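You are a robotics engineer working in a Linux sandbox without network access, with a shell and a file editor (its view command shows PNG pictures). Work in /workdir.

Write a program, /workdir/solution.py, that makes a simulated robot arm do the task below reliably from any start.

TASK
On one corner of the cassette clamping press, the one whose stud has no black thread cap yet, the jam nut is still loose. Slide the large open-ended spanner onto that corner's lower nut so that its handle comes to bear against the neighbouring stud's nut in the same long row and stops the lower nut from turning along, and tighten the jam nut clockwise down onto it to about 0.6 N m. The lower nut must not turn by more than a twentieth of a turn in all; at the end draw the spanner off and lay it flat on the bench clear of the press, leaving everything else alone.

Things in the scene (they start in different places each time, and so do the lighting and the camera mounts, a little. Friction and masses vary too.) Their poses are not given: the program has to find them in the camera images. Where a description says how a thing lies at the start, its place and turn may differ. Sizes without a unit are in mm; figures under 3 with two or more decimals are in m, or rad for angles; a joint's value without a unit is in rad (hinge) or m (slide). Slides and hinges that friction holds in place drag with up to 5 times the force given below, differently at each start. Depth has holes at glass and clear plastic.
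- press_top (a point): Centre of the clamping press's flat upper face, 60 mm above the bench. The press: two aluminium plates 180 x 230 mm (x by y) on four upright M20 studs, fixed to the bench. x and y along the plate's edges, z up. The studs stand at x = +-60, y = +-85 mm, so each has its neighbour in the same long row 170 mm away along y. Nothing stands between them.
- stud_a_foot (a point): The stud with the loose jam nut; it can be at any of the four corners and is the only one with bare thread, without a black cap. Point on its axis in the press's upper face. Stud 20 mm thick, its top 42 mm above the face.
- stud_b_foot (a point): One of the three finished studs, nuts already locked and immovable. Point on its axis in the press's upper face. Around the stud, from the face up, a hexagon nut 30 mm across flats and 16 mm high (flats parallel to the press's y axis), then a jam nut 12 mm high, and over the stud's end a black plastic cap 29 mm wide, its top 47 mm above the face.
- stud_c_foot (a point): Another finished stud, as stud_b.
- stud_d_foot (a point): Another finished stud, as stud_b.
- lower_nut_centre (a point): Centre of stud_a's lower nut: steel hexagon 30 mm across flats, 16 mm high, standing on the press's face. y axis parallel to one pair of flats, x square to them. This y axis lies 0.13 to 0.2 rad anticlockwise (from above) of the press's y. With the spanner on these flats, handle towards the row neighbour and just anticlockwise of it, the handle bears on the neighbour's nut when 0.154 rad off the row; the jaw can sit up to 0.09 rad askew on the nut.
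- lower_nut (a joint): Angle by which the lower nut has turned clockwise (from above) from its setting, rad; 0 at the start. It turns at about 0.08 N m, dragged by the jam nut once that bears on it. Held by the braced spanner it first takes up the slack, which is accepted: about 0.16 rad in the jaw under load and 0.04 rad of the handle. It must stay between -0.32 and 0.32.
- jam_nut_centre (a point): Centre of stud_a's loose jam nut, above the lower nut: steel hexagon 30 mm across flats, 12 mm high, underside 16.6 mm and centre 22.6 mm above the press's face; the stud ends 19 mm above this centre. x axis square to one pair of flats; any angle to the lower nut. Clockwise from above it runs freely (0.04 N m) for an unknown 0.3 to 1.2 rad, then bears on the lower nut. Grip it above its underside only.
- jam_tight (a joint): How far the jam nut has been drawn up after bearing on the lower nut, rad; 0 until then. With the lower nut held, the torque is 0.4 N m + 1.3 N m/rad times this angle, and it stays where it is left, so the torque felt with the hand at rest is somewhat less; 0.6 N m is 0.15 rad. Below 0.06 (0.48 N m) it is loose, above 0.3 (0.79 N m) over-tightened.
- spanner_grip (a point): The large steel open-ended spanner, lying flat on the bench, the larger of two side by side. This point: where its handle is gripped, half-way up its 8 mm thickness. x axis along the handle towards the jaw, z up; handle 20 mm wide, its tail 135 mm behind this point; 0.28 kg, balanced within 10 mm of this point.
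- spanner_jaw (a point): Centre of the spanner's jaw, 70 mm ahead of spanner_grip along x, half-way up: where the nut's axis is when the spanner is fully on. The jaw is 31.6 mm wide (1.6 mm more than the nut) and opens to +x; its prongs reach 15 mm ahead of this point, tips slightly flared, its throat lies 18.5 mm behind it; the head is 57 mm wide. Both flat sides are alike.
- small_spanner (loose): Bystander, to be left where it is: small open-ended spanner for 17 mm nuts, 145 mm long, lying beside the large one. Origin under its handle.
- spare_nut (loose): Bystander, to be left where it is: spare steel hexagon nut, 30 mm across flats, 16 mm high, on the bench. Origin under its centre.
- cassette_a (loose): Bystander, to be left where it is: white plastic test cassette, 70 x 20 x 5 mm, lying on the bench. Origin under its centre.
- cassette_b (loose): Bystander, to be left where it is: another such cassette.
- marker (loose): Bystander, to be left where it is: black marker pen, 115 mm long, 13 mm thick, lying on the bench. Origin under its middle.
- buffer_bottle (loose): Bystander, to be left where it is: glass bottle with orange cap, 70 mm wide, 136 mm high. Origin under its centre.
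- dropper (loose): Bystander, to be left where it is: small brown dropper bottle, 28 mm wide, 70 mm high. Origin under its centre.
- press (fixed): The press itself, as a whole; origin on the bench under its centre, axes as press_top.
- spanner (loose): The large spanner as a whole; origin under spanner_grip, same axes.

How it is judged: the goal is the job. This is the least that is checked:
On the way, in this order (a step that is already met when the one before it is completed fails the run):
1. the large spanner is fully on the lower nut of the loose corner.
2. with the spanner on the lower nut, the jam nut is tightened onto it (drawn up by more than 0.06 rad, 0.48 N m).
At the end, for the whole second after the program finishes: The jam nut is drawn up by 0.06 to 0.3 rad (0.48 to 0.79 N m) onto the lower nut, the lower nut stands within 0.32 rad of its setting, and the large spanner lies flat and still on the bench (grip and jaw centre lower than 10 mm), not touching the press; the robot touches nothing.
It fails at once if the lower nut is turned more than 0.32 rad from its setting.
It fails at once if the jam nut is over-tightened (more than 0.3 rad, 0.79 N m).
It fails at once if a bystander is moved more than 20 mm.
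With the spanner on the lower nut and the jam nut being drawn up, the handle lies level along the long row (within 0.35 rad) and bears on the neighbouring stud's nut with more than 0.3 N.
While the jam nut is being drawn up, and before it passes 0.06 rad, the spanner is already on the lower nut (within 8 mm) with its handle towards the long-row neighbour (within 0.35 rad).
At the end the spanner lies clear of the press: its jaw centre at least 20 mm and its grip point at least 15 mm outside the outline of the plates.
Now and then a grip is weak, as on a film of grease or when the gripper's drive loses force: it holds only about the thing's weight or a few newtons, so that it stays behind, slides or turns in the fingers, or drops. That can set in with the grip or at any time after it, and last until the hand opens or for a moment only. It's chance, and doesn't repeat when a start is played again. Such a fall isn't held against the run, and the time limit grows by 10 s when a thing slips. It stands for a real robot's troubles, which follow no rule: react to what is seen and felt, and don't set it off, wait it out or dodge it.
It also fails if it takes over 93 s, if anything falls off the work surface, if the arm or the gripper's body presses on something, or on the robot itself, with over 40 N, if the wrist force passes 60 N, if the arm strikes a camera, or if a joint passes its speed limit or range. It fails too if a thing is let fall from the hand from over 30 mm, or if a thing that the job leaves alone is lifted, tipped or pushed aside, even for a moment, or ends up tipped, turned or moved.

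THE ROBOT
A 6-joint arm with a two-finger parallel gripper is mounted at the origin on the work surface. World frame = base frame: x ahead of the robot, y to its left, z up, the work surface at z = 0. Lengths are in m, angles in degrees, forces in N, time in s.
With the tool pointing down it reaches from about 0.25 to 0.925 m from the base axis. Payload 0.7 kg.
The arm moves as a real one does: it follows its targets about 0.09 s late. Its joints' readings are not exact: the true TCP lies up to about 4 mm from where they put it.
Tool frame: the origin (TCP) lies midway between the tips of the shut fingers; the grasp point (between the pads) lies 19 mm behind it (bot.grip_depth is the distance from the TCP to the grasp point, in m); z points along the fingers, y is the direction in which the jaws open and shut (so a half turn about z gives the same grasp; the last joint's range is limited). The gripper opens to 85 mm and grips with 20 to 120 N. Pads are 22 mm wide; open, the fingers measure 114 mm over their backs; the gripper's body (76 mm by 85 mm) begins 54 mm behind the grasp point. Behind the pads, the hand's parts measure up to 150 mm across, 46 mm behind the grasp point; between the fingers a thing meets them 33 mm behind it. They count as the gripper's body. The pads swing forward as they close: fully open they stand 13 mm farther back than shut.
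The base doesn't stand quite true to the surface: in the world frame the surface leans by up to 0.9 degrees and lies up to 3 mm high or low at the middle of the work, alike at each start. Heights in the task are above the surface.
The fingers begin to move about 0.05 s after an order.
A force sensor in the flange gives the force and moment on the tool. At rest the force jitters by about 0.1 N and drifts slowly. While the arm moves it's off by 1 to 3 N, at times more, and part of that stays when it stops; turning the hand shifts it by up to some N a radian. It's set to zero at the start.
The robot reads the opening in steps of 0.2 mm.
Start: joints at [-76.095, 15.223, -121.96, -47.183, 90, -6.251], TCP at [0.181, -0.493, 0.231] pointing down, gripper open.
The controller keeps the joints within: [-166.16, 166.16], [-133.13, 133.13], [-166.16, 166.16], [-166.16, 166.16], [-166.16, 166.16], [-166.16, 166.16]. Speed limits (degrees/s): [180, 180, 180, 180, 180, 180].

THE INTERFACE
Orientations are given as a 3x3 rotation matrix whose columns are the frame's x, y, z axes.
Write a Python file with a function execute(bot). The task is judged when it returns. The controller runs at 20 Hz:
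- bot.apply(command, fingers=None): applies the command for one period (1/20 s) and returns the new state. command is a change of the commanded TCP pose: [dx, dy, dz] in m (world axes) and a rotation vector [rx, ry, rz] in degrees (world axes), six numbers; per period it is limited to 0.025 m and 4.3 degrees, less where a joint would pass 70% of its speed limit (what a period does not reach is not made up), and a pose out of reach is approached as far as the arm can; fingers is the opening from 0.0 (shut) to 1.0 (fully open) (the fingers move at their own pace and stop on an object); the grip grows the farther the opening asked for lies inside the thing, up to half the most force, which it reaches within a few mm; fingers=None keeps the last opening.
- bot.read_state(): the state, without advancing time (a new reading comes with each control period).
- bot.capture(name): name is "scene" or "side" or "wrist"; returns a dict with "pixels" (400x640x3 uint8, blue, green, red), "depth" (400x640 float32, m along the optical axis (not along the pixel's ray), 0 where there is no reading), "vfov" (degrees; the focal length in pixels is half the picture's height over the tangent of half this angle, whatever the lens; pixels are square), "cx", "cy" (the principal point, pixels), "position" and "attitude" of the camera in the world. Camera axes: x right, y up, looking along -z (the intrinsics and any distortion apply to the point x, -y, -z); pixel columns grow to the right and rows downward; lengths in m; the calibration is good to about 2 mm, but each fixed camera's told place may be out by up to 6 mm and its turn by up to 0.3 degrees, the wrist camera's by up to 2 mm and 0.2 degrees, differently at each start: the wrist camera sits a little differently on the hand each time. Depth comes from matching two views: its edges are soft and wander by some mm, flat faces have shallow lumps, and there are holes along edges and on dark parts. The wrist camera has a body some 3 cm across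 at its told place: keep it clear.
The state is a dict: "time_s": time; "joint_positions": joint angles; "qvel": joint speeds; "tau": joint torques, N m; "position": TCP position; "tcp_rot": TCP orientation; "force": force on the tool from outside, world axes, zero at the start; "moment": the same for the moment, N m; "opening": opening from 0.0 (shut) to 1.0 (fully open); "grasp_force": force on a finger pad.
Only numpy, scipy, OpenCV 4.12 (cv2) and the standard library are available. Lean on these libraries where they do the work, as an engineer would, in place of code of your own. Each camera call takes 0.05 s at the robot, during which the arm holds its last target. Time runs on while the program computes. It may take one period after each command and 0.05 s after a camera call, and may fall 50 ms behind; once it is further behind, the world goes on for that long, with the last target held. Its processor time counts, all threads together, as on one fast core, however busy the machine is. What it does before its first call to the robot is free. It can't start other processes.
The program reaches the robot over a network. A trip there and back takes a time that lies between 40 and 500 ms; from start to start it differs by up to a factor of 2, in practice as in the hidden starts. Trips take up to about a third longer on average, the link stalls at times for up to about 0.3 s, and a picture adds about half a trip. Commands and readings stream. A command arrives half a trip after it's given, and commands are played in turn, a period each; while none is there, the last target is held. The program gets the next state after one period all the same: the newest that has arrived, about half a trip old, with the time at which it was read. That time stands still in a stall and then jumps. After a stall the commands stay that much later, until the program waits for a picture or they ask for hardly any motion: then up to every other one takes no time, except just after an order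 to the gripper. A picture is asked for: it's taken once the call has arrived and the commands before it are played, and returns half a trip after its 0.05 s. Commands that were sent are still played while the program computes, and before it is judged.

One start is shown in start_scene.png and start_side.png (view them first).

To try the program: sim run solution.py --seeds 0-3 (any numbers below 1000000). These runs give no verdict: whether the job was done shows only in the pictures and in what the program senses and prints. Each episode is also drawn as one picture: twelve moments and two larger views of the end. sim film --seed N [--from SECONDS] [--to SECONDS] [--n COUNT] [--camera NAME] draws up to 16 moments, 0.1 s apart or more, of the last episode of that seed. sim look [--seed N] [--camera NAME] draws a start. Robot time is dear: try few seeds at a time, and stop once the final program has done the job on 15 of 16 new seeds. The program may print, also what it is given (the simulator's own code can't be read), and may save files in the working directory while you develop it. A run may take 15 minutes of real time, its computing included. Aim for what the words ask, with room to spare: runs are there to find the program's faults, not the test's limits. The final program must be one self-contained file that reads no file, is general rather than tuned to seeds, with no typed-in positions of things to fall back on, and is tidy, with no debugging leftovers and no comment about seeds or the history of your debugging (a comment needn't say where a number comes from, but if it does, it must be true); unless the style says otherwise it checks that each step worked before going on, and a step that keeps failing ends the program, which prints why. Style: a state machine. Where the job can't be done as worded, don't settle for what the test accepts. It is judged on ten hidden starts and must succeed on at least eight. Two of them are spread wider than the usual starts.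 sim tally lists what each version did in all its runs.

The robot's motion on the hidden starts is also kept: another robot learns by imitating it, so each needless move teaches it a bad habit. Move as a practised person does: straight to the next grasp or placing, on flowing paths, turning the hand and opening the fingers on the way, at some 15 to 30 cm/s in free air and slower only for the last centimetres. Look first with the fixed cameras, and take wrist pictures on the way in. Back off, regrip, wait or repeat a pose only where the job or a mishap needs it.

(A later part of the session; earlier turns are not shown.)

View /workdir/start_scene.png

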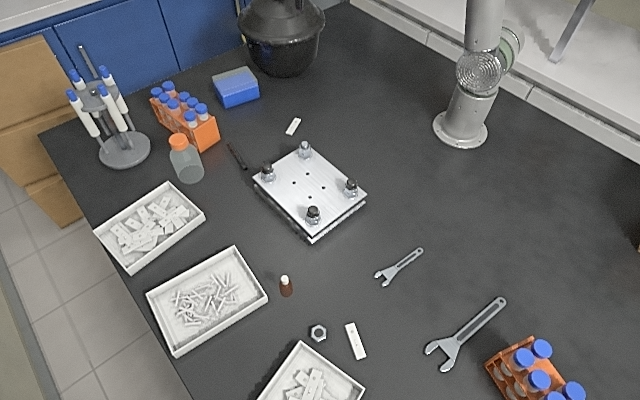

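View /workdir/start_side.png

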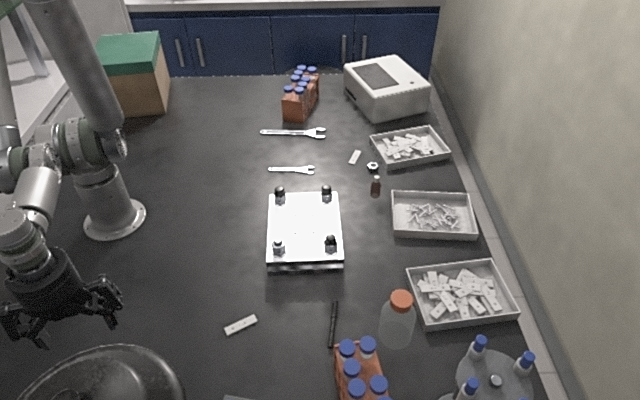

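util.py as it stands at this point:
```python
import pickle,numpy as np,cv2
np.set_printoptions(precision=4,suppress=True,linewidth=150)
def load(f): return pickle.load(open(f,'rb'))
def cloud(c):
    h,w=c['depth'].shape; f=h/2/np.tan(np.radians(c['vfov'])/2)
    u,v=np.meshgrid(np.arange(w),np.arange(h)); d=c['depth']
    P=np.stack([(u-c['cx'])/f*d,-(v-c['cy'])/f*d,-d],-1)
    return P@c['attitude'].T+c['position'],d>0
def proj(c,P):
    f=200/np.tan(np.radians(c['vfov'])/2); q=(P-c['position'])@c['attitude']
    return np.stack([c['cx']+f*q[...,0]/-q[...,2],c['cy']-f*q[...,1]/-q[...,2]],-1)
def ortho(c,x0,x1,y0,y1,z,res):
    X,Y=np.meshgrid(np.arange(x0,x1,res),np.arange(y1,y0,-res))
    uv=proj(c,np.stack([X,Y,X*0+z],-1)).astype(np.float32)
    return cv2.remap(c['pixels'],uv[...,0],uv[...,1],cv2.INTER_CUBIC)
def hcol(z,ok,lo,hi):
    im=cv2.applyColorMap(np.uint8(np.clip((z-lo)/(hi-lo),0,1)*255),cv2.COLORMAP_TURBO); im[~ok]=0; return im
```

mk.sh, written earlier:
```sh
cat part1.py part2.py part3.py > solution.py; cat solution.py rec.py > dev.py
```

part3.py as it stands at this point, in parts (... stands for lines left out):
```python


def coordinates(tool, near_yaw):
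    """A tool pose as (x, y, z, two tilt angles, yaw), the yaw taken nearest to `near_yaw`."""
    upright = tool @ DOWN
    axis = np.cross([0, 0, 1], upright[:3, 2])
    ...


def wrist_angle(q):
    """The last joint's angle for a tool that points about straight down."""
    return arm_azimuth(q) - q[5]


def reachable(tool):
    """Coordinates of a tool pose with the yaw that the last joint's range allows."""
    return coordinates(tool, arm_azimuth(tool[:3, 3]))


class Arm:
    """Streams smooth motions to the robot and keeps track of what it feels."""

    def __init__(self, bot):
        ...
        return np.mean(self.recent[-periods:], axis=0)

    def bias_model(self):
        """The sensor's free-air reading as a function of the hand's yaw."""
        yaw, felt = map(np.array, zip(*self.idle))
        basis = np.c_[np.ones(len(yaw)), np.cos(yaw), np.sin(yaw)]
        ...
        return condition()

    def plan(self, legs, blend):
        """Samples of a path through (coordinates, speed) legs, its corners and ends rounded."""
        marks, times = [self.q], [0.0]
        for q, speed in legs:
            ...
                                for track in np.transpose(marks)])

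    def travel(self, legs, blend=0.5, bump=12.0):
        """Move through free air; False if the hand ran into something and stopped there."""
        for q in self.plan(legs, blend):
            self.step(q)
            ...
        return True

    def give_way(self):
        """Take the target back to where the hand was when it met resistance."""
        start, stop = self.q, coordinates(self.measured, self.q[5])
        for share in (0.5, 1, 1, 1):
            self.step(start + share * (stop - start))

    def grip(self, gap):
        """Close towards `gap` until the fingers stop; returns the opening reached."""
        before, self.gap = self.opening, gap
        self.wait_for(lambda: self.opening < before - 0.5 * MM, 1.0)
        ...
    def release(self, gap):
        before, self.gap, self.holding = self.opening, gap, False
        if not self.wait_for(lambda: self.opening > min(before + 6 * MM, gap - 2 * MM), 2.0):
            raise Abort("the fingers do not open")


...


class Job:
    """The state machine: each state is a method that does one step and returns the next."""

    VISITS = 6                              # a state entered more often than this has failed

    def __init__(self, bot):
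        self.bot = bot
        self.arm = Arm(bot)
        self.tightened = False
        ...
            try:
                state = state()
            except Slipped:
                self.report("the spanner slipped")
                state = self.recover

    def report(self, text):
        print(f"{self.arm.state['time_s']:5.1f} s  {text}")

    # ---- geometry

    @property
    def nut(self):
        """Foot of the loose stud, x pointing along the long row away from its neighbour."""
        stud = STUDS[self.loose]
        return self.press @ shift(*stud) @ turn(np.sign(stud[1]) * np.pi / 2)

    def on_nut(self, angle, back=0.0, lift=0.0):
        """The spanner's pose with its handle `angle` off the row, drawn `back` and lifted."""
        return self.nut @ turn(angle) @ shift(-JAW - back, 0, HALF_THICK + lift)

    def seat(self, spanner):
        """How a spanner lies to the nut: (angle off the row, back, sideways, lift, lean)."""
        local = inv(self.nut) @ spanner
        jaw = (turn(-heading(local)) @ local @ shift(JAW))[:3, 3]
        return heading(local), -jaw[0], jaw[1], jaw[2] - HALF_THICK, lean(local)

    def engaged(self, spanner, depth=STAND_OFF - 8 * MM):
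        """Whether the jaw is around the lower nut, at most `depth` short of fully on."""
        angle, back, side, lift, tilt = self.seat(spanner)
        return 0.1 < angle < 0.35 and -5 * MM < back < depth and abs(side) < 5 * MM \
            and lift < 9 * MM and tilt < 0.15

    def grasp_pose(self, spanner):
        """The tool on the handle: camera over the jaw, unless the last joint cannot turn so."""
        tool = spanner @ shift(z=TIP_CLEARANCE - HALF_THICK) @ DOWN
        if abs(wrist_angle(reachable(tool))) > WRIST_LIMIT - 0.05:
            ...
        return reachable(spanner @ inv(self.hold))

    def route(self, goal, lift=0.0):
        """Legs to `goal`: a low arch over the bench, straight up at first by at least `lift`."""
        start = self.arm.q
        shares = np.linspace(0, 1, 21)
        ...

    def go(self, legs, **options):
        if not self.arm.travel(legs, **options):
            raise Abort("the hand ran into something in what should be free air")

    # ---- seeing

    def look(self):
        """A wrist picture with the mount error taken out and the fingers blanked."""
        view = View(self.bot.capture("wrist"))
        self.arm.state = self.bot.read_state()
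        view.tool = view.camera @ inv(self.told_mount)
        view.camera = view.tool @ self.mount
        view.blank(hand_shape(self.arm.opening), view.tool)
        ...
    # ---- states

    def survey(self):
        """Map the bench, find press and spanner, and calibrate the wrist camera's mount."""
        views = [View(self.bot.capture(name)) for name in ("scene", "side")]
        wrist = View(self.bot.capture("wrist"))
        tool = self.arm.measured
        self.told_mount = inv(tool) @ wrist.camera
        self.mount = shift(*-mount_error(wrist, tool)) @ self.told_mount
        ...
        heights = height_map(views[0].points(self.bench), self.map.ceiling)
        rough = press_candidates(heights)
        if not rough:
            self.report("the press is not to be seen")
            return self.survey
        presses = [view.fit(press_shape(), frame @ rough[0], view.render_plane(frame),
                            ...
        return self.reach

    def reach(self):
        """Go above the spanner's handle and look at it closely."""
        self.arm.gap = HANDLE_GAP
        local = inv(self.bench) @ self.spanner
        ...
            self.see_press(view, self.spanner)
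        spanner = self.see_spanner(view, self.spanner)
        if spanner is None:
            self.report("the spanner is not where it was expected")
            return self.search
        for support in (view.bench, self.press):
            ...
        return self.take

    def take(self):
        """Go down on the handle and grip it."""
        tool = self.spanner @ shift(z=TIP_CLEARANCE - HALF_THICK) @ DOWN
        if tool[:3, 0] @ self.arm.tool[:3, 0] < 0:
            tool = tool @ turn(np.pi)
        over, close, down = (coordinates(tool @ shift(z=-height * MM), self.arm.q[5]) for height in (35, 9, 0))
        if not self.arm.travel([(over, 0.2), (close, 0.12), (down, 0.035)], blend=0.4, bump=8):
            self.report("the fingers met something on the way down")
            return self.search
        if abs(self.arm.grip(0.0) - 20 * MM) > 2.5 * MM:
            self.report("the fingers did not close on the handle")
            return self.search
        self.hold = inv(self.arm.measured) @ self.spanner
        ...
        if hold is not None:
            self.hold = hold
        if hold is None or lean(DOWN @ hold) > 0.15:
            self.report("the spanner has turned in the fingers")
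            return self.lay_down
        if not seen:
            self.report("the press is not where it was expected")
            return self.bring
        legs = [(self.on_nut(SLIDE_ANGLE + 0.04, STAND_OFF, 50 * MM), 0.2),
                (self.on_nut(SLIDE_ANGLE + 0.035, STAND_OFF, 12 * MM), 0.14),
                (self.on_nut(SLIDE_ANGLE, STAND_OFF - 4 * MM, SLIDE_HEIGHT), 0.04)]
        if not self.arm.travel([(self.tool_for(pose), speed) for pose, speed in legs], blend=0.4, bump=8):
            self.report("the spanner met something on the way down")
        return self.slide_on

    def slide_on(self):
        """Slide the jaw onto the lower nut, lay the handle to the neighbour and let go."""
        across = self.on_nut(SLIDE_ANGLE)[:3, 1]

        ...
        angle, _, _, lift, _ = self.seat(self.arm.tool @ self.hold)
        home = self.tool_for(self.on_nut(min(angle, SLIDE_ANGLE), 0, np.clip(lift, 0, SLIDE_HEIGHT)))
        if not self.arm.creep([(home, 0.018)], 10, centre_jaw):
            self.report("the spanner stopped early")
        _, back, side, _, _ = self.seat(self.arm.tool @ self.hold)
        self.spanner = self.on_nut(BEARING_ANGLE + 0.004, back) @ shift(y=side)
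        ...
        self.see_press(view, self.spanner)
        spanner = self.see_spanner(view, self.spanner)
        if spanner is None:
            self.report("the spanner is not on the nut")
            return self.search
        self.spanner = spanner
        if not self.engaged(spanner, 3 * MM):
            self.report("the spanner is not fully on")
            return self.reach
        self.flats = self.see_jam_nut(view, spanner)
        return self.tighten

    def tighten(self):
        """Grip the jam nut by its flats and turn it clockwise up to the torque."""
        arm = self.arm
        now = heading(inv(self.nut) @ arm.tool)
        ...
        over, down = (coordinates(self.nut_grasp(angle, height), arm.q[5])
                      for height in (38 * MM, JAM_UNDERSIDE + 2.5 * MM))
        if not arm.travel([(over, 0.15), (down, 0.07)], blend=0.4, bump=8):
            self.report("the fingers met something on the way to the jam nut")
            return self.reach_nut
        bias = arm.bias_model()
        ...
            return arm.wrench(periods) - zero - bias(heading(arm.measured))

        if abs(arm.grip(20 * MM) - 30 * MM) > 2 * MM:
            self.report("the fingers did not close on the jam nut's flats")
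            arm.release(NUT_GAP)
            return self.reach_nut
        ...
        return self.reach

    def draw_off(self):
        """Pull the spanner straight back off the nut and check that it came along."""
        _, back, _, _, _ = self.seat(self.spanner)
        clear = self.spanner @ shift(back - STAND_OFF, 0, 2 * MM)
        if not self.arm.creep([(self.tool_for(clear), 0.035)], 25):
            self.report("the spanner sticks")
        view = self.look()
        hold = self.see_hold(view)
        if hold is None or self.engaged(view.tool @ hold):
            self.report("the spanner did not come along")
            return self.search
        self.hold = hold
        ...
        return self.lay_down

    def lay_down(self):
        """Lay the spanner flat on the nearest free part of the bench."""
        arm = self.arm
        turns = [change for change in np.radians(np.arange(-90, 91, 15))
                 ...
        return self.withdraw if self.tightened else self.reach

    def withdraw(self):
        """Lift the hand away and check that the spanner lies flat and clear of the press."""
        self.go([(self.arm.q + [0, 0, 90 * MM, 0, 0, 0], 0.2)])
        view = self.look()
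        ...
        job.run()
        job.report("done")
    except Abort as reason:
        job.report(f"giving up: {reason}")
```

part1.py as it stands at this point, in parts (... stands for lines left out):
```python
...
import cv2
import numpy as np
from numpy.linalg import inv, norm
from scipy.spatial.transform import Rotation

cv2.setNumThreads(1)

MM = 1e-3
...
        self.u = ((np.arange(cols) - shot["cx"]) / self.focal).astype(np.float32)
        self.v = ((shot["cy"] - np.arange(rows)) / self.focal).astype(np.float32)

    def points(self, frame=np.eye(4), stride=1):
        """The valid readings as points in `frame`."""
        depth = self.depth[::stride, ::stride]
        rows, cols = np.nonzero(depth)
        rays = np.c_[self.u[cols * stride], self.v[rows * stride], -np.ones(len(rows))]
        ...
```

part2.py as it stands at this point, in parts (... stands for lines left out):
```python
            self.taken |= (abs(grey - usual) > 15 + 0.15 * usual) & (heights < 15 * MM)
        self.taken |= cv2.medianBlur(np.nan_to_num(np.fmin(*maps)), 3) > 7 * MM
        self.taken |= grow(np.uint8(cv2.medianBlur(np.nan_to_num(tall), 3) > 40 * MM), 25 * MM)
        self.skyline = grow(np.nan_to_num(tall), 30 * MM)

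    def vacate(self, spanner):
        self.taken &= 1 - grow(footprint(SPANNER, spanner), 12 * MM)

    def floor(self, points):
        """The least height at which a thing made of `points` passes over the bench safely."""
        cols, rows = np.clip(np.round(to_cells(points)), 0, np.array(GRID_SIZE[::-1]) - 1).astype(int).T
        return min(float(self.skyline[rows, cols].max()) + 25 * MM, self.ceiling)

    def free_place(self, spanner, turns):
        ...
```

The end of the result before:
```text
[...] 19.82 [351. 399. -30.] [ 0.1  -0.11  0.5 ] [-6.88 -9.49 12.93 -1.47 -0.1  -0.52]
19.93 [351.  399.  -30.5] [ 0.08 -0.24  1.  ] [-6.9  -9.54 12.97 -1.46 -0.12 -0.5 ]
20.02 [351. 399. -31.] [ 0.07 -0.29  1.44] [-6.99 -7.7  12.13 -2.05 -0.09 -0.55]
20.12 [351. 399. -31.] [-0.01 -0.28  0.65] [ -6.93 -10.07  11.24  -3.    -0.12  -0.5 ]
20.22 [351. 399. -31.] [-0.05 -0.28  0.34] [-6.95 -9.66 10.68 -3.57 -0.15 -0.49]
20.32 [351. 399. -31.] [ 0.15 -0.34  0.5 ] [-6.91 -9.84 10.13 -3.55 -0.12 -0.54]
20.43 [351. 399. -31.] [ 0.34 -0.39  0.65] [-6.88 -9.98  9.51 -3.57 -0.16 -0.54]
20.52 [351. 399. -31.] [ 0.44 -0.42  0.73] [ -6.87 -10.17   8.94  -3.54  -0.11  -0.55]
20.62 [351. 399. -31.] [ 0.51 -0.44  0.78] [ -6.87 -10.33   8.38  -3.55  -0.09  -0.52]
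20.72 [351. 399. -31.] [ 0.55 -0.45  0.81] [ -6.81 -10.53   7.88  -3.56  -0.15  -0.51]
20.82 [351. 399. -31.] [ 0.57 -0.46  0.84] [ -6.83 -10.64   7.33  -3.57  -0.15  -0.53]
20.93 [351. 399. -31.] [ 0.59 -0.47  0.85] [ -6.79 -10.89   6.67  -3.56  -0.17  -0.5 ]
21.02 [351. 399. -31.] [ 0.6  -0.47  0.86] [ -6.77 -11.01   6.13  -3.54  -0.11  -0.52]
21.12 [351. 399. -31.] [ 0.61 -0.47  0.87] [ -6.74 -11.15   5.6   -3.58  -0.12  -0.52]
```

```bash
cd /workdir; cat > ov.py <<'E'
import sys
exec(open('part1.py').read()+open('part2.py').read()+open('part3.py').read())
from util import load
def overlay(d,i):
    p=d['pics'][i]; n=[x for x in d['notes'] if x[0]>=p['k']][0]; g=n[2]
    v=View(p); im=cv2.resize(np.uint8(255*(p['pixels']/255.)**.7),None,fx=2,fy=2,interpolation=cv2.INTER_CUBIC)
    if p['name']!='wrist' or 'mount' not in g: return im
    tool=v.camera@inv(g['told_mount']); v.camera=tool@g['mount']
    def draw(sh,P,c):
        for pr in sh: cv2.polylines(im,[np.int32(((v.project(P,pr.corners[1::2])+.5)*2-.5)*8)],True,c,1,cv2.LINE_AA,3)
    k=int(g['loose']); nut=g['press']@shift(*STUDS[k])@turn(np.sign(STUDS[k][1])*np.pi/2)
    draw([press_shape(k)[1],column(STUDS[k],19,28,42)],g['press'],(0,255,0))
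    draw(SPANNER,tool@g['hold'] if g['hold'].shape else g['spanner'],(0,0,255))
    if 'flats' in g: draw(JAM_NUT,nut@turn(float(g['flats'])),(255,255,0))
    cv2.putText(im,'%d %s'%(i,n[1]),(5,25),0,.8,(0,255,255),2)
    return im
if __name__=='__main__':
    d=load(sys.argv[1]); ims=[overlay(d,int(i))[:,200:1100] for i in sys.argv[2:]]
    if len(ims)%2: ims.append(ims[0]*0)
    cv2.imwrite('m.png',np.vstack([np.hstack(ims[i:i+2]) for i in range(0,len(ims),2)]))
E
python3 ov.py data/r_861361.pkl 4 5
```

View /workdir/m.png

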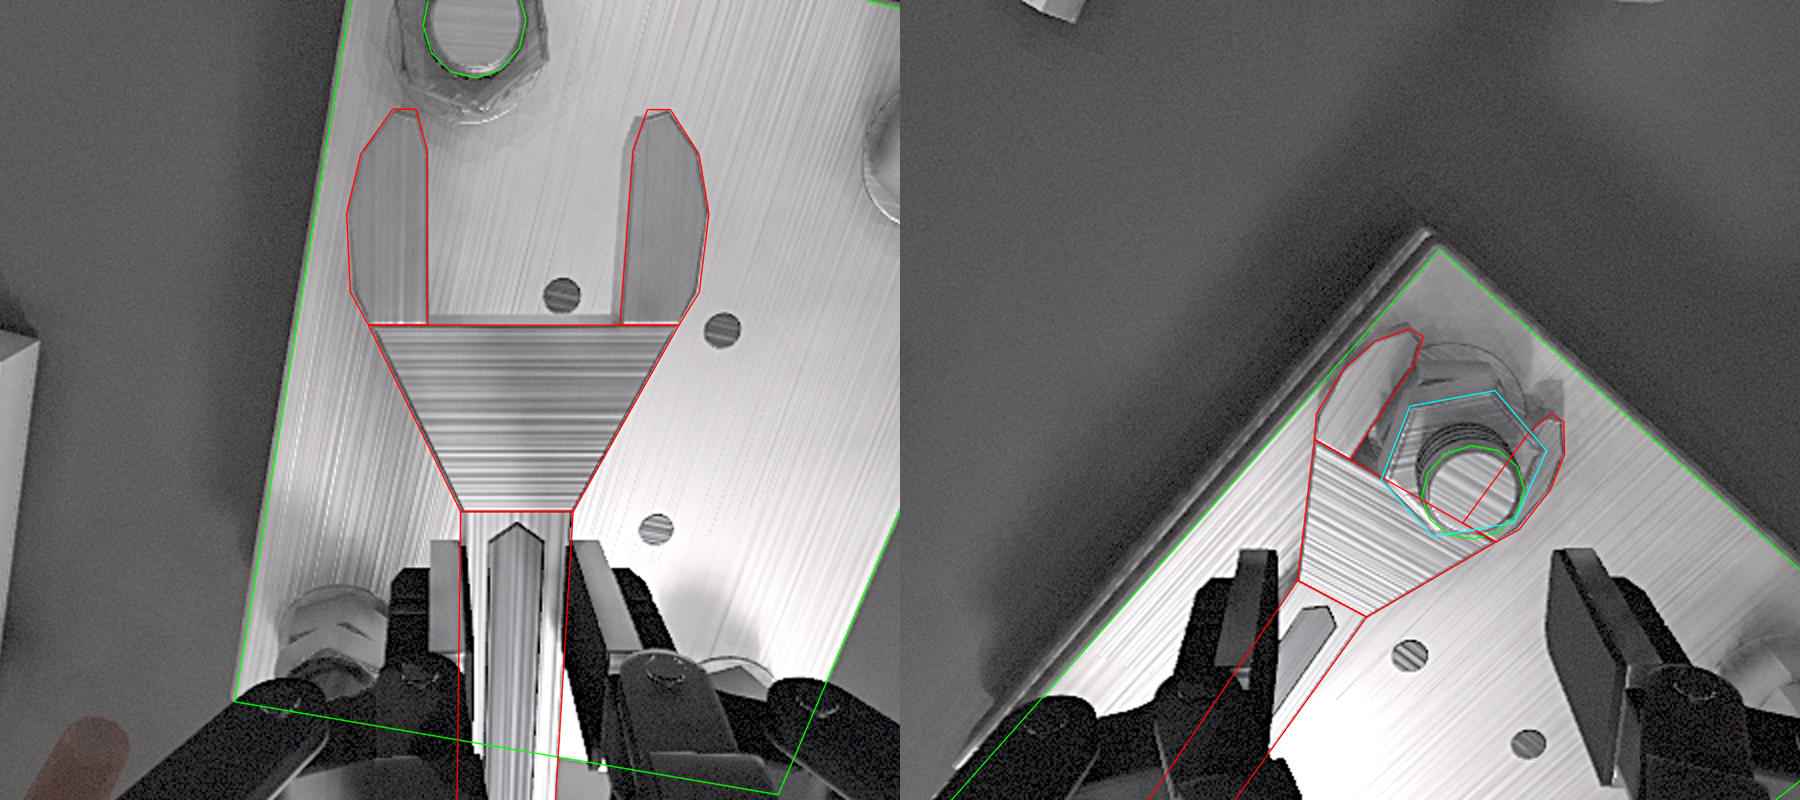

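```bash
cd /workdir; cat > part3.py <<'E'


# ---------------------------------------------------------------- the arm

FULL_GAP = 85 * MM
FAST = 0.28                                 # m/s in free air
TURN_RATE = np.radians(80)
WRIST_RATE = np.radians(110)                # of the last joint
WRIST_LIMIT = np.radians(162)
WRIST_OFFSET = 57 * MM                      # of the tool from the arm's plane
SENSOR_ARM = 0.2                            # from the force sensor to the finger tips
START_SAG = np.array([0.1, -0.2, 0.5]) * MM     # the first reading is this short of the target


class Mishap(Exception):
    """A motion was cut short by something that the program can recover from."""


def coordinates(tool, near_yaw):
    """A tool pose as (x, y, z, two tilt angles, yaw), the yaw taken nearest to `near_yaw`."""
    upright = tool @ DOWN
    tilt = np.cross([0, 0, 1], upright[:3, 2]) / np.sinc(lean(upright) / np.pi)
    yaw = heading(twist([0, 0, 0, *-tilt]) @ upright)
    return np.r_[tool[:3, 3], tilt[:2], near_yaw + wrap(yaw - near_yaw)]


def tool_pose(q):
    return twist([*q[:5], 0]) @ turn(q[5]) @ DOWN


def arm_azimuth(q):
    return np.arctan2(q[1], q[0]) - np.arcsin(WRIST_OFFSET / max(np.hypot(q[0], q[1]), 0.1))


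def wrist_angle(q):
    """The last joint's angle for a tool that points about straight down."""
    return arm_azimuth(q) - q[5]


def reachable(tool):
    """Coordinates of a tool pose with the yaw that the last joint's range allows."""
    return coordinates(tool, arm_azimuth(tool[:3, 3]))


def off_path(point, path):
    """The vector from a point to the nearest place on a polyline."""
    starts, spans = path[:-1], np.diff(path, axis=0)
    shares = np.clip(((point - starts) * spans).sum(1) / ((spans ** 2).sum(1) + 1e-12), 0, 1)
    gaps = starts + shares[:, None] * spans - point
    return gaps[np.argmin(norm(gaps, axis=1))]


def beyond(value, band):
    return value - np.clip(value, -band, band)


class Arm:
    """Streams smooth motions to the robot and keeps track of what it feels."""

    def __init__(self, bot):
        self.bot = bot
        self.state = bot.read_state()
        self.q = reachable(shift(*START_SAG) @ self.measured)     # the pose it should have
        self.trim = np.zeros(3)                 # added to that position to overcome joint friction
        self.velocity = np.zeros(6)             # per period
        self.gap = FULL_GAP                     # the commanded opening
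        self.holding = False
        self.recent = [self.reading()]
        self.idle = []                          # (yaw, wrench) felt in free air

    @property
    def measured(self):
        return rigid(self.state["tcp_rot"], self.state["position"])

    @property
    def tool(self):
        return tool_pose(self.q)

    @property
    def opening(self):
        return self.state["opening"] * FULL_GAP

    def reading(self):
        return np.r_[self.state["force"], self.state["moment"]]

    def wrench(self, periods):
        return np.mean(self.recent[-periods:], axis=0)

    def bias_model(self):
        """The sensor's free-air reading as a function of the hand's yaw."""
        yaw, felt = map(np.array, zip(*self.idle))
        basis = np.c_[np.ones(len(yaw)), np.cos(yaw), np.sin(yaw)]
        weights = np.linalg.solve(basis.T @ basis + np.diag([0, 0.05, 0.05]), basis.T @ felt)
        return lambda angle: np.array([1, np.cos(angle), np.sin(angle)]) @ weights

    def step(self, q, trim=0.0):
        """One control period towards the coordinates `q`."""
        trim = 0.5 * (self.trim + trim)
        spin = Rotation.from_matrix(tool_pose(q)[:3, :3] @ self.tool[:3, :3].T)
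        command = np.r_[q[:3] - self.q[:3] + trim - self.trim, spin.as_rotvec(degrees=True)]
        self.state = self.bot.apply(command, self.gap / FULL_GAP)
        self.velocity, self.q, self.trim = q - self.q, np.array(q), trim
        self.recent = self.recent[-19:] + [self.reading()]
        if self.holding and self.opening < 12 * MM:
            self.holding = False
            for _ in range(4):
                self.step(self.q + 0.55 * self.velocity)
            raise Mishap("the spanner slipped")

    def wait_for(self, condition, seconds):
        for _ in range(round(seconds / PERIOD)):
            if condition():
                return True
            self.step(self.q)
        return condition()

    def plan(self, legs, blend):
        """Samples of a path through (coordinates, speed) legs, its corners and ends rounded."""
        marks, times = [self.q], [0.0]
        for q, speed in legs:
            change = q - marks[-1]
            times.append(times[-1] + max(norm(change[:3]) / speed, norm(change[3:]) / TURN_RATE,
                                         abs(wrist_angle(q) - wrist_angle(marks[-1])) / WRIST_RATE,
                                         1e-6))
            marks.append(q)
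        window = np.hanning(round(blend / PERIOD) + 1)[1:-1]
        clock = np.arange(2 - len(window), times[-1] / PERIOD + len(window)) * PERIOD
        tracks = [np.interp(clock, times, track) for track in np.transpose(marks)]
        return np.column_stack([np.convolve(track, window / window.sum(), "valid") for track in tracks])

    def travel(self, legs, blend=0.5):
        """Move through free air."""
        self.recent = self.recent[-2:]
        for q in self.plan(legs, blend):
            self.step(q)
            if norm(self.wrench(2)[:3] - self.wrench(12)[:3]) > 12:
                self.give_way()
                raise Mishap("the hand ran into something")
            self.idle.append((heading(self.measured), self.reading()))

    def guide(self, legs, limit, settle=0.0, correction=None):
        """Move near contact, steering back to the path; False if a force over `limit` stopped it.

        At the end the arm gets up to `settle` seconds to arrive. `correction` maps the felt
        wrench to a small shift of the path, once per period.
        """
        path = np.vstack([self.q, self.plan(legs, 0.35)])
        self.recent = self.recent[-3:]
        zero, drift = self.wrench(3), np.zeros(6)
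        for index in range(1, len(path) + round(settle / PERIOD)):
            felt = self.wrench(2) - zero
            if norm(felt[:3]) > limit:
                self.give_way()
                return False
            if correction:
                drift[:3] += correction(felt)
            if norm(self.velocity[3:]) > 0.01:
                zero = self.wrench(4)           # turning the hand shifts the sensor's zero
            position = self.state["position"] - drift[:3]
            if index >= len(path) and norm(path[-1, :3] - position) < 0.7 * MM:
                break
            error = off_path(position, path[:, :3]) if index < len(path) + 2 else path[-1, :3] - position
            self.step(path[min(index, len(path) - 1)] + drift, np.clip(0.8 * error, -1.5 * MM, 1.5 * MM))
        return True

    def give_way(self):
        """Take the target back to where the hand was when it met resistance."""
        start, stop = self.q, coordinates(self.measured, self.q[5])
        steps = 2 + int(norm((stop - start)[3:]) / 0.05 + norm((stop - start)[:3]) / 0.015)
        for share in np.r_[np.linspace(0, 1, steps + 1)[1:], 1, 1]:
            self.step(start + share * (stop - start))

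    def grip(self, gap):
        """Close towards `gap` until the fingers stop; returns the opening reached."""
        before, closing, self.gap = self.opening, gap < self.gap, gap
        if closing:
            self.wait_for(lambda: self.opening < before - 0.5 * MM, 1.0)
        openings = []
        while len(openings) < 3 or (np.ptp(openings[-3:]) > 0.3 * MM and len(openings) < 30):
            self.step(self.q)
            openings.append(self.opening)
        return self.opening

    def release(self, gap):
        before, self.gap, self.holding = self.opening, gap, False
        if not self.wait_for(lambda: self.opening > min(before + 8 * MM, gap - 2 * MM), 2.0):
            raise Abort("the fingers do not open")


# ---------------------------------------------------------------- the job

HANDLE_GAP = 38 * MM                        # opening for taking the 20 mm handle
NUT_GAP = 50 * MM                           # opening for taking the 30 mm nut
TIP_CLEARANCE = 1.8 * MM                    # finger tips above the spanner's underside
BEARING_ANGLE = 0.154                       # handle off the row when it touches the neighbour
SLIDE_ANGLE = 0.175                         # ... and while it slides past
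SLIDE_HEIGHT = 3.5 * MM                     # spanner above the press's face while it slides
STAND_OFF = 34 * MM                         # jaw centre short of the nut, prongs clear of it
ASKEW = 0.12                                # a spanner tipped further in the fingers is regripped
TORQUE = 0.6
TORQUE_ONSET = 0.4                          # the jam nut starts to draw up
TORQUE_SLOPE = 1.3                          # N m/rad from there on
LONGEST_TURN = 1.75                         # free run, slack and drawing up together

SPANNER_POINTS = np.array([(x, 0, 0) for x in range(-135, 60, 24)] + [(85, 22, 0), (85, -22, 0)]) * MM
HAND_POINTS = np.array([(0, 0, 0), (0, 25, 0), (0, -25, 0)]) * MM


class Job:
    """The state machine: each state is a method that does one step and returns the next.

    survey > reach > take > bring > slide_on > reach_nut > tighten
           > reach > take > draw_off > lay_down > withdraw
    A state whose check fails goes back to an earlier one, or to recover or search.
    """

    VISITS = 7                              # a state entered more often than this has failed

    def __init__(self, bot):
        self.bot = bot
        self.arm = Arm(bot)
        self.told_mount = self.mount = None     # the wrist camera in the tool frame
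        self.map = self.bench = self.press = self.spanner = None
        self.loose = None                   # index of the stud with the loose jam nut
        self.flats = None                   # angle of the jam nut's flats in the nut frame
        self.hold = None                    # the spanner's pose in the tool frame while gripped
        self.hold_known = True
        self.torque = 0.0                   # the most that the jam nut has been given
        self.tightened = False

    def run(self):
        state, visits, trouble = self.survey, {}, "its check is not met"
        while state:
            name = state.__name__
            visits[name] = visits.get(name, 0) + 1
            if visits[name] > self.VISITS:
                raise Abort(f"the step '{name}' keeps failing, last because {self.trouble or trouble}")
            self.report(name)
            try:
                state = state()
            except Mishap as mishap:
                state = self.retry(str(mishap), self.recover)

    trouble = None

    def report(self, text):
        print(f"{self.arm.state['time_s']:5.1f} s  {text}")

    def retry(self, trouble, state):
        self.trouble = trouble
        self.report(trouble)
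        return state

    # ---- geometry

    @property
    def nut(self):
        """Foot of the loose stud, x pointing along the long row away from its neighbour."""
        stud = STUDS[self.loose]
        return self.press @ shift(*stud) @ turn(np.sign(stud[1]) * np.pi / 2)

    def on_nut(self, angle, back=0.0, lift=0.0):
        """The spanner's pose with its handle `angle` off the row, drawn `back` and lifted."""
        return self.nut @ turn(angle) @ shift(-JAW - back, 0, HALF_THICK + lift)

    def seat(self, spanner):
        """How a spanner lies to the nut: (angle off the row, back, sideways, lift, lean)."""
        local = inv(self.nut) @ spanner
        jaw = (turn(-heading(local)) @ local @ shift(JAW))[:3, 3]
        return heading(local), -jaw[0], jaw[1], jaw[2] - HALF_THICK, lean(local)

    def engaged(self, spanner, depth=STAND_OFF - 8 * MM):
        """Whether the jaw is around the lower nut, at most `depth` short of fully on."""
        angle, back, side, lift, tilt = self.seat(spanner)
        return (0.1 < angle < 0.35 and -5 * MM < back < depth and abs(side) < 5 * MM
                and lift < 9 * MM and tilt < 0.15)

    def grasp_pose(self, spanner):
        """The tool on the handle: camera over the jaw, unless the last joint cannot turn so."""
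        tool = spanner @ shift(z=TIP_CLEARANCE - HALF_THICK) @ DOWN
        if abs(wrist_angle(reachable(tool))) > WRIST_LIMIT - 0.05:
            tool = tool @ turn(np.pi)
        return tool

    def tool_for(self, spanner):
        return reachable(spanner @ inv(self.hold))

    def route(self, goal, lift=0.0):
        """Legs to `goal`: a low arch over the bench, straight up at first by at least `lift`."""
        start = self.arm.q
        path = np.linspace(start, goal, 21)
        radius = norm(path[:, :2], axis=1)
        path[:, :2] *= np.maximum(1, min(0.36, radius[0], radius[-1]) / radius)[:, None]
        load = HAND_POINTS if self.hold is None else carry(self.hold, SPANNER_POINTS)
        heights = np.empty(len(path))
        for i, q in enumerate(path):
            points = carry(inv(self.bench) @ tool_pose(q), load)
            heights[i] = q[2] + self.map.floor(points) - points[:, 2].min()
        heights[[0, -1]] = np.maximum(heights[[0, -1]], [start[2] + lift, goal[2]])
        for i in range(len(path)):
            for j in range(i + 3, len(path) + 1):
                heights[i:j] = np.maximum(heights[i:j], np.linspace(heights[i], heights[j - 1], j - i))
        path[:, 2] = heights
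        return [(q, FAST) for q in (*path, goal)]

    # ---- seeing

    def look(self):
        """A wrist picture with the mount error taken out and the fingers blanked."""
        view = View(self.bot.capture("wrist"))
        self.arm.state = self.bot.read_state()
        view.tool = view.camera @ inv(self.told_mount)
        view.camera = view.tool @ self.mount
        view.blank(hand_shape(self.arm.opening), view.tool)
        view.bench = view.fit_plane(self.bench)
        view.ground = view.render_plane(view.bench)
        return view

    def backdrop(self, view):
        return np.maximum(view.ground, view.render(press_shape(self.loose), self.press))

    def see_press(self, view, spanner):
        """Refine the press's pose; False, and no change, if the picture does not bear it out."""
        front = np.maximum(view.ground, view.render(SPANNER, spanner))
        shape = press_shape(self.loose)
        press = view.fit(shape, self.press, front, [8 * MM, 8 * MM, 8 * MM, 0.02, 0.02, 0.03])
        if view.agreement(shape, press, front) < 0.6:
            return False
        self.press = press
        return True

    def see_spanner(self, view, guesses):
        """The loose spanner's pose near one of the `guesses`, or None if it is not there."""
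        behind = self.backdrop(view)
        fits = [view.fit(SPANNER, guess, behind, [20 * MM, 20 * MM, 10 * MM, 0.1, 0.1, 0.2])
                for guess in guesses]
        scores = [view.agreement(SPANNER, spanner, behind) for spanner in fits]
        if max(scores, default=0) < 0.88:
            return None
        spanner = fits[int(np.argmax(scores))]
        for support in (view.bench, self.press):
            local = inv(support) @ spanner
            if lean(local) < 0.05 and abs(local[2, 3] - HALF_THICK) < 2 * MM:
                return support @ flattened(local, local[2, 3])
        return spanner

    def guess_spanner(self, view):
        """Poses, flat or sloping, of what stands out from bench and press like the spanner."""
        proud = view.depth < cv2.erode(1 / self.backdrop(view), np.ones((3, 3))) - 4 * MM
        proud = cv2.erode(np.uint8(proud), np.ones((3, 3), np.uint8)) > 0
        raised = height_map(view.points(self.bench, where=proud), self.map.ceiling)
        seen = np.isfinite(height_map(view.points(self.bench), self.map.ceiling))
        known = self.map.cluttered(raised)
        evidence = np.where(np.isfinite(raised), 1.0, -1.0) * (seen & ~known)
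        guesses = []
        for place in spanner_candidates(evidence, 4):
            cells = (footprint(SPANNER, place) > 0) & (evidence > 0)
            along = (CELLS[cells] - place[:2, 3]) @ place[:2, 0]
            if len(along) > 40:
                slope, top = siegelslopes(raised[cells], along)
                guesses.append(self.bench @ place @ twist([0, 0, top - 5 * MM, 0, -np.arctan(slope), 0]))
        return guesses

    def see_hold(self, view):
        """Update the gripped spanner's pose in the tool frame; False if it cannot be made out."""
        x, y, z = view.points(view.tool, 2).T
        z = z - self.hold[2, 3] + HALF_THICK
        handle = (abs(y) < 7 * MM) & (abs(np.hypot(x, z) - 30 * MM) < 15 * MM) & (x > 0)
        self.hold_known = False
        if handle.sum() > 20:
            along = self.hold[:3, 0] * np.sign(self.hold[0, 0])
            pitch = np.arctan2(along[2], along[0]) - np.median(np.arctan2(z[handle], x[handle]))
            pivot = shift(z=self.hold[2, 3])
            guess = pivot @ twist([0, 0, 0, 0, pitch, 0]) @ inv(pivot) @ self.hold
            head_in_view = guess[0, 0] > 0
            behind = self.backdrop(view)
            spanner = view.fit(SPANNER, view.tool @ guess, behind,
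                               [20 * MM * head_in_view, 1 * MM, 3 * MM, 0.004, 0.1, 0.01])
            if view.agreement(SPANNER, spanner, behind) > 0.8:
                self.hold, self.hold_known = inv(view.tool) @ spanner, True
        return self.hold_known

    def held_square(self):
        return self.hold_known and lean(DOWN @ self.hold) < ASKEW

    def see_jam_nut(self, view):
        """Angle, in the nut frame, of the direction square to one pair of the jam nut's flats."""
        behind = np.maximum.reduce([view.ground, view.render(SPANNER, self.spanner),
                                    view.render(press_shape(self.loose, jam_width=20), self.press)])
        window = view.window(JAM_NUT, self.nut, 6)
        angles = np.radians(np.arange(0, 60, 5))
        misfits = np.array([view.misfit(JAM_NUT, self.nut @ turn(angle), behind, window)
                            for angle in angles])
        return np.angle(np.maximum(misfits.mean() - misfits, 0) @ np.exp(6j * angles)) / 6

    # ---- states

    def survey(self):
        """Map the bench, find press and spanner, and calibrate the wrist camera's mount."""
        views = [View(self.bot.capture(name)) for name in ("scene", "side")]
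        wrist = View(self.bot.capture("wrist"))
        tool = self.arm.measured
        self.told_mount = inv(tool) @ wrist.camera
        self.mount = shift(*-mount_error(wrist, tool)) @ self.told_mount

        frames = [view.fit_plane(np.eye(4)) for view in views]
        self.bench = frames[0]
        self.map = BenchMap(views, frames, ceiling=tool[2, 3])
        heights = height_map(views[0].points(self.bench), self.map.ceiling)
        rough = press_candidates(heights)
        if not rough:
            return self.retry("the press is not to be seen", self.survey)
        presses = [view.fit(press_shape(), frame @ rough[0], view.render_plane(frame),
                            [10 * MM, 10 * MM, 5 * MM, 0, 0, 0.05], (2, 2, 2, 1, 1))
                   for view, frame in zip(views, frames)]
        self.press, self.loose = presses[0], bare_stud(views, presses)

        evidence = np.nan_to_num(np.clip((heights - 4.5 * MM) / (3 * MM), -1, 1)) * (heights < 16 * MM)
        place = spanner_candidates(evidence, 1)[0] @ shift(z=HALF_THICK)
        self.spanner = views[0].fit(SPANNER, self.bench @ place, views[0].render_plane(self.bench),
                                    [10 * MM, 10 * MM, 0, 0, 0, 0.1], (2, 2, 1, 1))
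        self.map.vacate(inv(self.bench) @ self.spanner)
        return self.reach

    def reach(self):
        """Go above the spanner's handle and look at it closely."""
        arm, guess = self.arm, self.spanner
        arm.gap = HANDLE_GAP
        local = inv(self.bench) @ guess
        on_press = self.engaged(guess)
        above = self.bench @ flattened(local, local[2, 3] + (50 if on_press else 85) * MM)
        goal = reachable(self.grasp_pose(above))
        if on_press and norm(goal[:2] - arm.q[:2]) < 0.1:
            arm.travel([(np.r_[arm.q[:2], goal[2], arm.q[3:]], FAST), (goal, FAST)], blend=0.4)
        else:
            arm.travel(self.route(goal))
        view = self.look()
        if local[2, 3] > 20 * MM:
            self.see_press(view, guess)
        spanner = self.see_spanner(view, [guess])
        if spanner is None:
            spanner = self.see_spanner(view, self.guess_spanner(view))
        if spanner is None:
            return self.retry("the spanner is not where it was expected", self.search)
        self.spanner, moved = spanner, inv(guess) @ spanner
        if norm(moved[:2, 3]) > 30 * MM or abs(heading(moved)) > 0.3:
            return self.retry("the spanner lies elsewhere", self.reach)
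        return self.take

    def take(self):
        """Go down on the handle and grip it."""
        arm = self.arm
        tool = self.spanner @ shift(z=TIP_CLEARANCE - HALF_THICK) @ DOWN
        if tool[:3, 0] @ arm.tool[:3, 0] < 0:
            tool = tool @ turn(np.pi)
        over, close, down = (coordinates(tool @ shift(z=-height * MM), arm.q[5]) for height in (35, 9, 0))
        if not arm.guide([(over, 0.2), (close, 0.12), (down, 0.035)], limit=10, settle=0.5):
            return self.retry("the fingers met something on the way down", self.reach)
        if not 15 * MM < arm.grip(0.0) < 22.5 * MM:
            arm.release(HANDLE_GAP)
            return self.retry("the fingers did not close on the handle", self.reach)
        self.hold = inv(arm.measured) @ self.spanner
        self.hold[1, 3] = 0.0                   # closing centres the handle
        self.hold_known = arm.holding = True
        if self.engaged(self.spanner):
            return self.draw_off if self.tightened else self.slide_on
        return self.lay_down if self.tightened else self.bring

    def bring(self):
        """Carry the spanner to the press, look at both together and lower it in line with the nut."""
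        above = self.on_nut(SLIDE_ANGLE + 0.035, STAND_OFF + 6 * MM, 72 * MM)
        self.arm.travel(self.route(self.tool_for(above), lift=30 * MM))
        view = self.look()
        seen = self.see_press(view, view.tool @ self.hold)
        self.see_hold(view)
        if not self.held_square():
            return self.retry("the spanner has turned in the fingers", self.lay_down)
        if not seen:
            return self.retry("the press is not where it was expected", self.bring)
        legs = [(self.on_nut(SLIDE_ANGLE + 0.035, STAND_OFF + 4 * MM, 50 * MM), 0.18),
                (self.on_nut(SLIDE_ANGLE + 0.012, STAND_OFF, 13 * MM), 0.12),
                (self.on_nut(SLIDE_ANGLE, STAND_OFF - 4 * MM, SLIDE_HEIGHT), 0.03)]
        if not self.arm.guide([(self.tool_for(pose), speed) for pose, speed in legs], limit=10, settle=0.7):
            raise Mishap("the spanner met something on the way down")
        return self.slide_on

    def slide_on(self):
        """Slide the jaw onto the lower nut, lay the handle to the neighbour and let go."""
        arm, across = self.arm, self.on_nut(SLIDE_ANGLE)[:3, 1]

        def centre_jaw(felt):
            push = -felt[3:] @ arm.tool[:3, 2] / JAW
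            return across * np.clip(0.05 * beyond(push, 0.7), -0.25, 0.25) * MM

        angle, _, _, lift, _ = self.seat(arm.tool @ self.hold)
        home = self.on_nut(min(angle, SLIDE_ANGLE), 0, np.clip(lift, 0, SLIDE_HEIGHT))
        if not arm.guide([(self.tool_for(home), 0.02)], limit=12, correction=centre_jaw):
            self.report("the spanner stopped early")
        _, back, side, _, _ = self.seat(arm.tool @ self.hold)
        self.spanner = self.on_nut(BEARING_ANGLE + 0.003, back) @ shift(y=side)
        arm.guide([(self.tool_for(self.spanner), 0.015)], limit=7, settle=0.2)
        arm.release(NUT_GAP)
        self.hold = None
        return self.reach_nut

    def nut_grasp(self, angle, height):
        """The tool on the jam nut's axis, its tips `height` above the press's face."""
        tool = self.nut @ turn(angle) @ shift(z=height - tip_setback(30 * MM)) @ DOWN
        return coordinates(tool, self.arm.q[5])

    def reach_nut(self):
        """Go above the jam nut, check that the spanner is fully on, and see how the flats stand."""
        arm = self.arm
        arm.gap = NUT_GAP
        over = self.nut_grasp(0, 48 * MM)
        wrist = np.clip(wrist_angle(np.r_[over[:5], arm.q[5]]) - 0.2,
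                        np.pi / 3 - WRIST_LIMIT, WRIST_LIMIT - LONGEST_TURN)
        over[5] = arm_azimuth(over) - wrist
        arm.travel([(np.r_[arm.q[:2], over[2] - 12 * MM, arm.q[3:]], 0.2), (over, 0.2)], blend=0.4)
        view = self.look()
        self.see_press(view, self.spanner)
        spanner = self.see_spanner(view, [self.spanner])
        if spanner is None:
            return self.retry("the spanner is not on the nut", self.reach)
        self.spanner = spanner
        if not self.engaged(spanner, 3 * MM):
            return self.retry("the spanner is not fully on", self.reach)
        self.flats = self.see_jam_nut(view)
        return self.tighten

    def tighten(self):
        """Grip the jam nut by its flats and turn it clockwise up to the torque."""
        arm = self.arm
        now = heading(inv(self.nut) @ arm.tool)
        angle = now + (self.flats + np.pi / 2 - now) % (np.pi / 3)
        legs = [(self.nut_grasp(angle, 30 * MM), 0.12), (self.nut_grasp(angle, JAM_UNDERSIDE + 2.5 * MM), 0.05)]
        if not arm.guide(legs, limit=10, settle=0.8):
            return self.retry("the fingers met something on the way to the jam nut", self.reach_nut)
        bias = arm.bias_model()
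        zero = arm.wrench(3) - bias(heading(arm.measured))

        def felt(periods):
            """Force at the finger tips and torque about the nut's axis."""
            wrench = arm.wrench(periods) - zero - bias(heading(arm.measured))
            force = np.array([-wrench[4] / SENSOR_ARM, wrench[3] / SENSOR_ARM, wrench[2]])
            return force, -wrench[3:] @ arm.tool[:3, 2]

        width = arm.grip(15 * MM)
        if not 25 * MM < width < 30.5 * MM:
            arm.release(NUT_GAP)
            return self.retry("the fingers did not close on the jam nut's flats", self.reach_nut)
        peak = self.turn_nut(felt, width)
        arm.release(NUT_GAP)
        arm.wait_for(lambda: False, 0.15)
        self.torque = max(self.torque, peak - felt(3)[1])
        if self.torque < TORQUE - 0.06:
            return self.retry(f"the jam nut has had only {self.torque:.2f} N m", self.reach_nut)
        self.report(f"the jam nut is tightened to {self.torque:.2f} N m")
        self.tightened = True
        return self.reach

    def turn_nut(self, felt, width):
        """Turn the gripped nut, yielding sideways to its axis; returns the highest torque felt.

        The target never leads the hand by more than the angle that is surely still needed,
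        so late readings cannot cause over-tightening.
        """
        arm = self.arm
        start, rate, peak, resting = arm.q.copy(), 0.0, 0.0, 0
        while resting < 3:
            force, torque = felt(2)
            peak = max(peak, torque)
            lead = coordinates(arm.measured, arm.q[5])[5] - arm.q[5]
            left = (TORQUE - max(torque, TORQUE_ONSET)) / TORQUE_SLOPE - lead
            slipping = abs(arm.opening - width) > 2.5 * MM
            at_end = start[5] - arm.q[5] > LONGEST_TURN or wrist_angle(arm.q) > WRIST_LIMIT
            if resting or left < 0 < torque - TORQUE_ONSET or slipping or at_end:
                rate, resting = 0.0, resting + (resting > 0 and lead < 0.012 or resting == 0)
            else:
                top = 0.25 if max(peak, self.torque) > 0.3 else 0.65
                rate = min(rate + 0.15, top, max(left + 0.02, 0) / PERIOD)
            give = np.clip(0.02 * beyond(force, 4), -0.3, 0.3) * MM
            give = np.clip(arm.q[:3] + give - start[:3], -5 * MM, 5 * MM) + start[:3] - arm.q[:3]
            arm.step(arm.q + [*give, 0, 0, -rate * PERIOD])
        return peak

    def draw_off(self):
        """Pull the spanner straight back off the nut and check that it came along."""
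        arm = self.arm
        _, back, _, _, _ = self.seat(self.spanner)
        clear = self.spanner @ shift(back - STAND_OFF - 2 * MM, 0, 2.5 * MM)
        if not arm.guide([(self.tool_for(clear), 0.04)], limit=30):
            self.report("the spanner sticks")
        view = self.look()
        if not self.see_hold(view) or self.engaged(view.tool @ self.hold):
            arm.release(HANDLE_GAP)
            self.spanner, self.hold = view.tool @ self.hold, None
            return self.retry("the spanner did not come along", self.reach)
        return self.lay_down

    def lay_down(self):
        """Lay the spanner flat on the nearest free part of the bench."""
        arm = self.arm
        spanner = inv(self.bench) @ arm.tool @ self.hold
        turns = [change for change in np.radians(np.arange(-180, 181, 15))
                 if abs(wrist_angle(arm.q) - change) < WRIST_LIMIT - 0.5]
        self.spanner = self.bench @ self.map.free_place(spanner, sorted(turns, key=abs)[:13])
        if self.held_square():
            over, close, down = (self.tool_for(self.spanner @ shift(z=height * MM)) for height in (40, 7, -6))
            arm.travel(self.clear_neighbour() + self.route(over, lift=20 * MM) + [(close, 0.12)])
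            arm.guide([(down, 0.015)], limit=3.5)
        else:
            self.lay_askew()
        arm.release(HANDLE_GAP)
        self.hold = None
        return self.withdraw if self.tightened else self.reach

    def clear_neighbour(self):
        return []

    def lay_askew(self):
        """Set the low end of a tipped spanner on the bench and pivot it flat about that end."""
        arm, level = self.arm, DOWN @ self.hold
        pitch = np.arcsin(-level[2, 0])
        end = shift((85 if pitch > 0 else -135) * MM)
        upright = self.spanner @ turn(-heading(level)) @ DOWN
        on_tool = (inv(self.hold))[:3, 3]

        def tool(angle, height):
            spanner = self.spanner @ shift(z=height) @ end @ twist([0, 0, 0, 0, angle, 0]) @ inv(end)
            return reachable(rigid(upright[:3, :3], carry(spanner, [on_tool[0], 0, 0]) - upright[:3, 2] * self.hold[2, 3]))

        arm.travel(self.route(tool(pitch, (15 if self.hold_known else 110) * MM), lift=20 * MM))
        arm.guide([(tool(pitch, 0), 0.06)] + [(tool(angle, 0), 0.06) for angle in np.linspace(pitch, 0, 6)], limit=20)

    def withdraw(self):
        """Lift the hand away and check that the spanner lies flat and clear of the press."""
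        self.arm.travel([(self.arm.q + [0, 0, 90 * MM, 0, 0, 0], 0.22)])
        view = self.look()
        spanner = self.see_spanner(view, [self.spanner])
        if spanner is None:
            return self.retry("the spanner is not where it was laid", self.reach)
        self.spanner = spanner
        if not self.laid_down(view):
            return self.retry("the spanner does not lie flat and clear of the press", self.reach)
        return None

    def laid_down(self, view):
        heights = carry(inv(view.bench) @ self.spanner, SPANNER_POINTS)[:, 2]
        outside = abs(carry(inv(self.press) @ self.spanner, SPANNER_POINTS)[:, :2]) - PLATE
        return heights.max() < HALF_THICK + 3 * MM and outside.max(axis=1).min() > 25 * MM

    def recover(self):
        """After a slip or a knock, find out whether and how the spanner is still in the hand."""
        arm = self.arm
        if self.hold is None:
            arm.travel([(arm.q + [0, 0, 30 * MM, 0, 0, 0], 0.15)])
            return self.reach
        if arm.grip(0.0) > 4 * MM:
            arm.guide([(arm.q + [0, 0, 25 * MM, 0, 0, 0], 0.08)], limit=15)
            self.see_hold(self.look())
            arm.holding = arm.opening > 15 * MM
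            return self.bring if self.held_square() and not self.tightened else self.lay_down
        lost, self.hold = arm.measured @ self.hold, None
        if not arm.rested_near(self.spanner):
            over_press = np.all(abs((inv(self.press) @ lost)[:2, 3]) < PLATE)
            support = self.press if over_press else self.bench
            self.spanner = support @ flattened(inv(support) @ lost, HALF_THICK)
        return self.reach

    def search(self):
        """Look for a lost spanner from high up, ever further around where it was last."""
        self.searches += 1
        local = inv(self.bench) @ self.arm.tool @ DOWN
        high = self.bench @ flattened(local, 0.12 + 0.1 * min(self.searches, 3)) @ DOWN
        self.arm.travel([(coordinates(high, self.arm.q[5] ), FAST)])
        view = self.look()
        spanner = self.see_spanner(view, self.guess_spanner(view))
        if spanner is None:
            return self.retry("the spanner is not to be seen", self.search)
        self.spanner = spanner
        return self.reach

    searches = 0


def execute(bot):
    job = Job(bot)
    try:
        job.run()
        job.report("done")
    except Abort as reason:
        job.report(f"giving up: {reason}")
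E
python3 - <<'E'
s=open('/workdir/part3.py').read()
s=s.replace("if not arm.rested_near(self.spanner):","if norm((lost - self.spanner)[:2, 3]) > 30 * MM:")
open('/workdir/part3.py','w').write(s)
s=open('/workdir/part1.py').read()
s=s.replace("from scipy.spatial.transform import Rotation\n","from scipy.spatial.transform import Rotation\nfrom scipy.stats import siegelslopes\n")
s=s.replace('''    def points(self, frame=np.eye(4), stride=1):
        """The valid readings as points in `frame`."""
        depth = self.depth[::stride, ::stride]''','''    def points(self, frame, stride=1, where=True):
        """The valid readings as points in `frame`."""
        depth = (self.depth * where)[::stride, ::stride]''')
open('/workdir/part1.py','w').write(s)
s=open('/workdir/part2.py').read()
s=s.replace('''        self.skyline = grow(np.nan_to_num(tall), 30 * MM)
''','''        self.skyline = grow(np.nan_to_num(tall), 30 * MM)
        self.clutter = grow(np.nan_to_num(np.fmin(*maps)), 8 * MM)
''').replace('''    def vacate(self, spanner):
        self.taken &= 1 - grow(footprint(SPANNER, spanner), 12 * MM)
''','''    def vacate(self, spanner):
        self.taken &= 1 - grow(footprint(SPANNER, spanner), 12 * MM)

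    def cluttered(self, heights):
        """Cells in which something of that height stood already at the start."""
        return (self.clutter > 14 * MM) & (heights < self.clutter + 2 * MM) & (heights < PRESS_HEIGHT)
''')
open('/workdir/part2.py','w').write(s)
E
sh mk.sh; sim run dev.py --seeds 0,5 || sim run dev.py --seeds 0-1
```

```text
seed 0: ran (29.24 s, 1.44 s of it while the program computed)
  peaks (forces smoothed over 0.04 s; joint_speed as a share of its limit): {'wrist_N': 28.04, 'joint_speed': 0.52}
  printed:
      0.0 s  survey
      0.0 s  reach
      4.6 s  take seat 2.332 back -323.5 side 457.6 lift -64.0 lean 0.002
      6.5 s  bring
     10.8 s  slide_on seat 0.176 back 29.7 side -0.2 lift 3.7 lean 0.003 hold [ 0.5 -0.1 -2.5] rev 0 pitch -0.005 yaw 0.000
     13.4 s  reach_nut seat 0.157 back 0.0 side 0.0 lift -0.0 lean 0.000
     14.4 s  tighten seat 0.156 back -0.6 side 0.3 lift -0.4 lean 0.000
     18.9 s  the jam nut is tightened to 0.59 N m
     18.9 s  reach
     20.1 s  take seat 0.152 back -0.5 side -0.2 lift -0.2 lean 0.000
     21.9 s  draw_off seat 0.152 back -0.5 side -0.1 lift -0.2 lean 0.000 hold [-0.2  0.  -2.1] rev 0 pitch 0.002 yaw -0.000
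     23.3 s  lay_down seat 0.155 back 36.0 side 0.3 lift 3.3 lean 0.009 hold [-0.  -0.2 -2.1] rev 0 pitch -0.007 yaw -0.002
     26.7 s  withdraw
     27.9 s  done seat 0.153 back 100.8 side -234.4 lift -59.4 lean 0.000
    /workdir/data/r_861361.pkl
seed 5: ran (29.19 s, 1.42 s of it while the program computed)
  peaks (forces smoothed over 0.04 s; joint_speed as a share of its limit): {'wrist_N': 18.15, 'joint_speed': 0.45}
  printed:
      0.0 s  survey
      0.0 s  reach
      4.4 s  take seat 1.820 back -12.9 side -242.3 lift -62.3 lean 0.002
      5.9 s  bring
      9.4 s  slide_on seat 0.175 back 30.0 side -0.2 lift 3.9 lean 0.002 hold [-1.6  0.3 -1.8] rev 1 pitch -0.011 yaw -0.001
     12.0 s  reach_nut seat 0.157 back -0.0 side 0.0 lift -0.0 lean 0.000
     13.0 s  tighten seat 0.160 back -0.4 side -0.1 lift -0.3 lean 0.000
     17.5 s  the jam nut is tightened to 0.59 N m
     17.5 s  reach
     21.0 s  take seat 0.152 back 0.3 side -0.2 lift -0.2 lean 0.000
     22.4 s  draw_off seat 0.152 back 0.3 side -0.4 lift -0.2 lean 0.000 hold [ 0.4  0.  -1.8] rev 0 pitch 0.000 yaw -0.000
     23.8 s  lay_down seat 0.154 back 36.1 side 0.1 lift 3.0 lean 0.010 hold [ 0.4  0.1 -2. ] rev 0 pitch -0.008 yaw -0.003
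     26.8 s  withdraw
     27.8 s  done seat 0.150 back 41.6 side 139.6 lift -59.5 lean 0.000
    /workdir/data/r_867831.pkl
seed 0 drawn, picture: /workdir/pics/film_15_0.png
seed 5 drawn, picture: /workdir/pics/film_15_5.png
2 run
```

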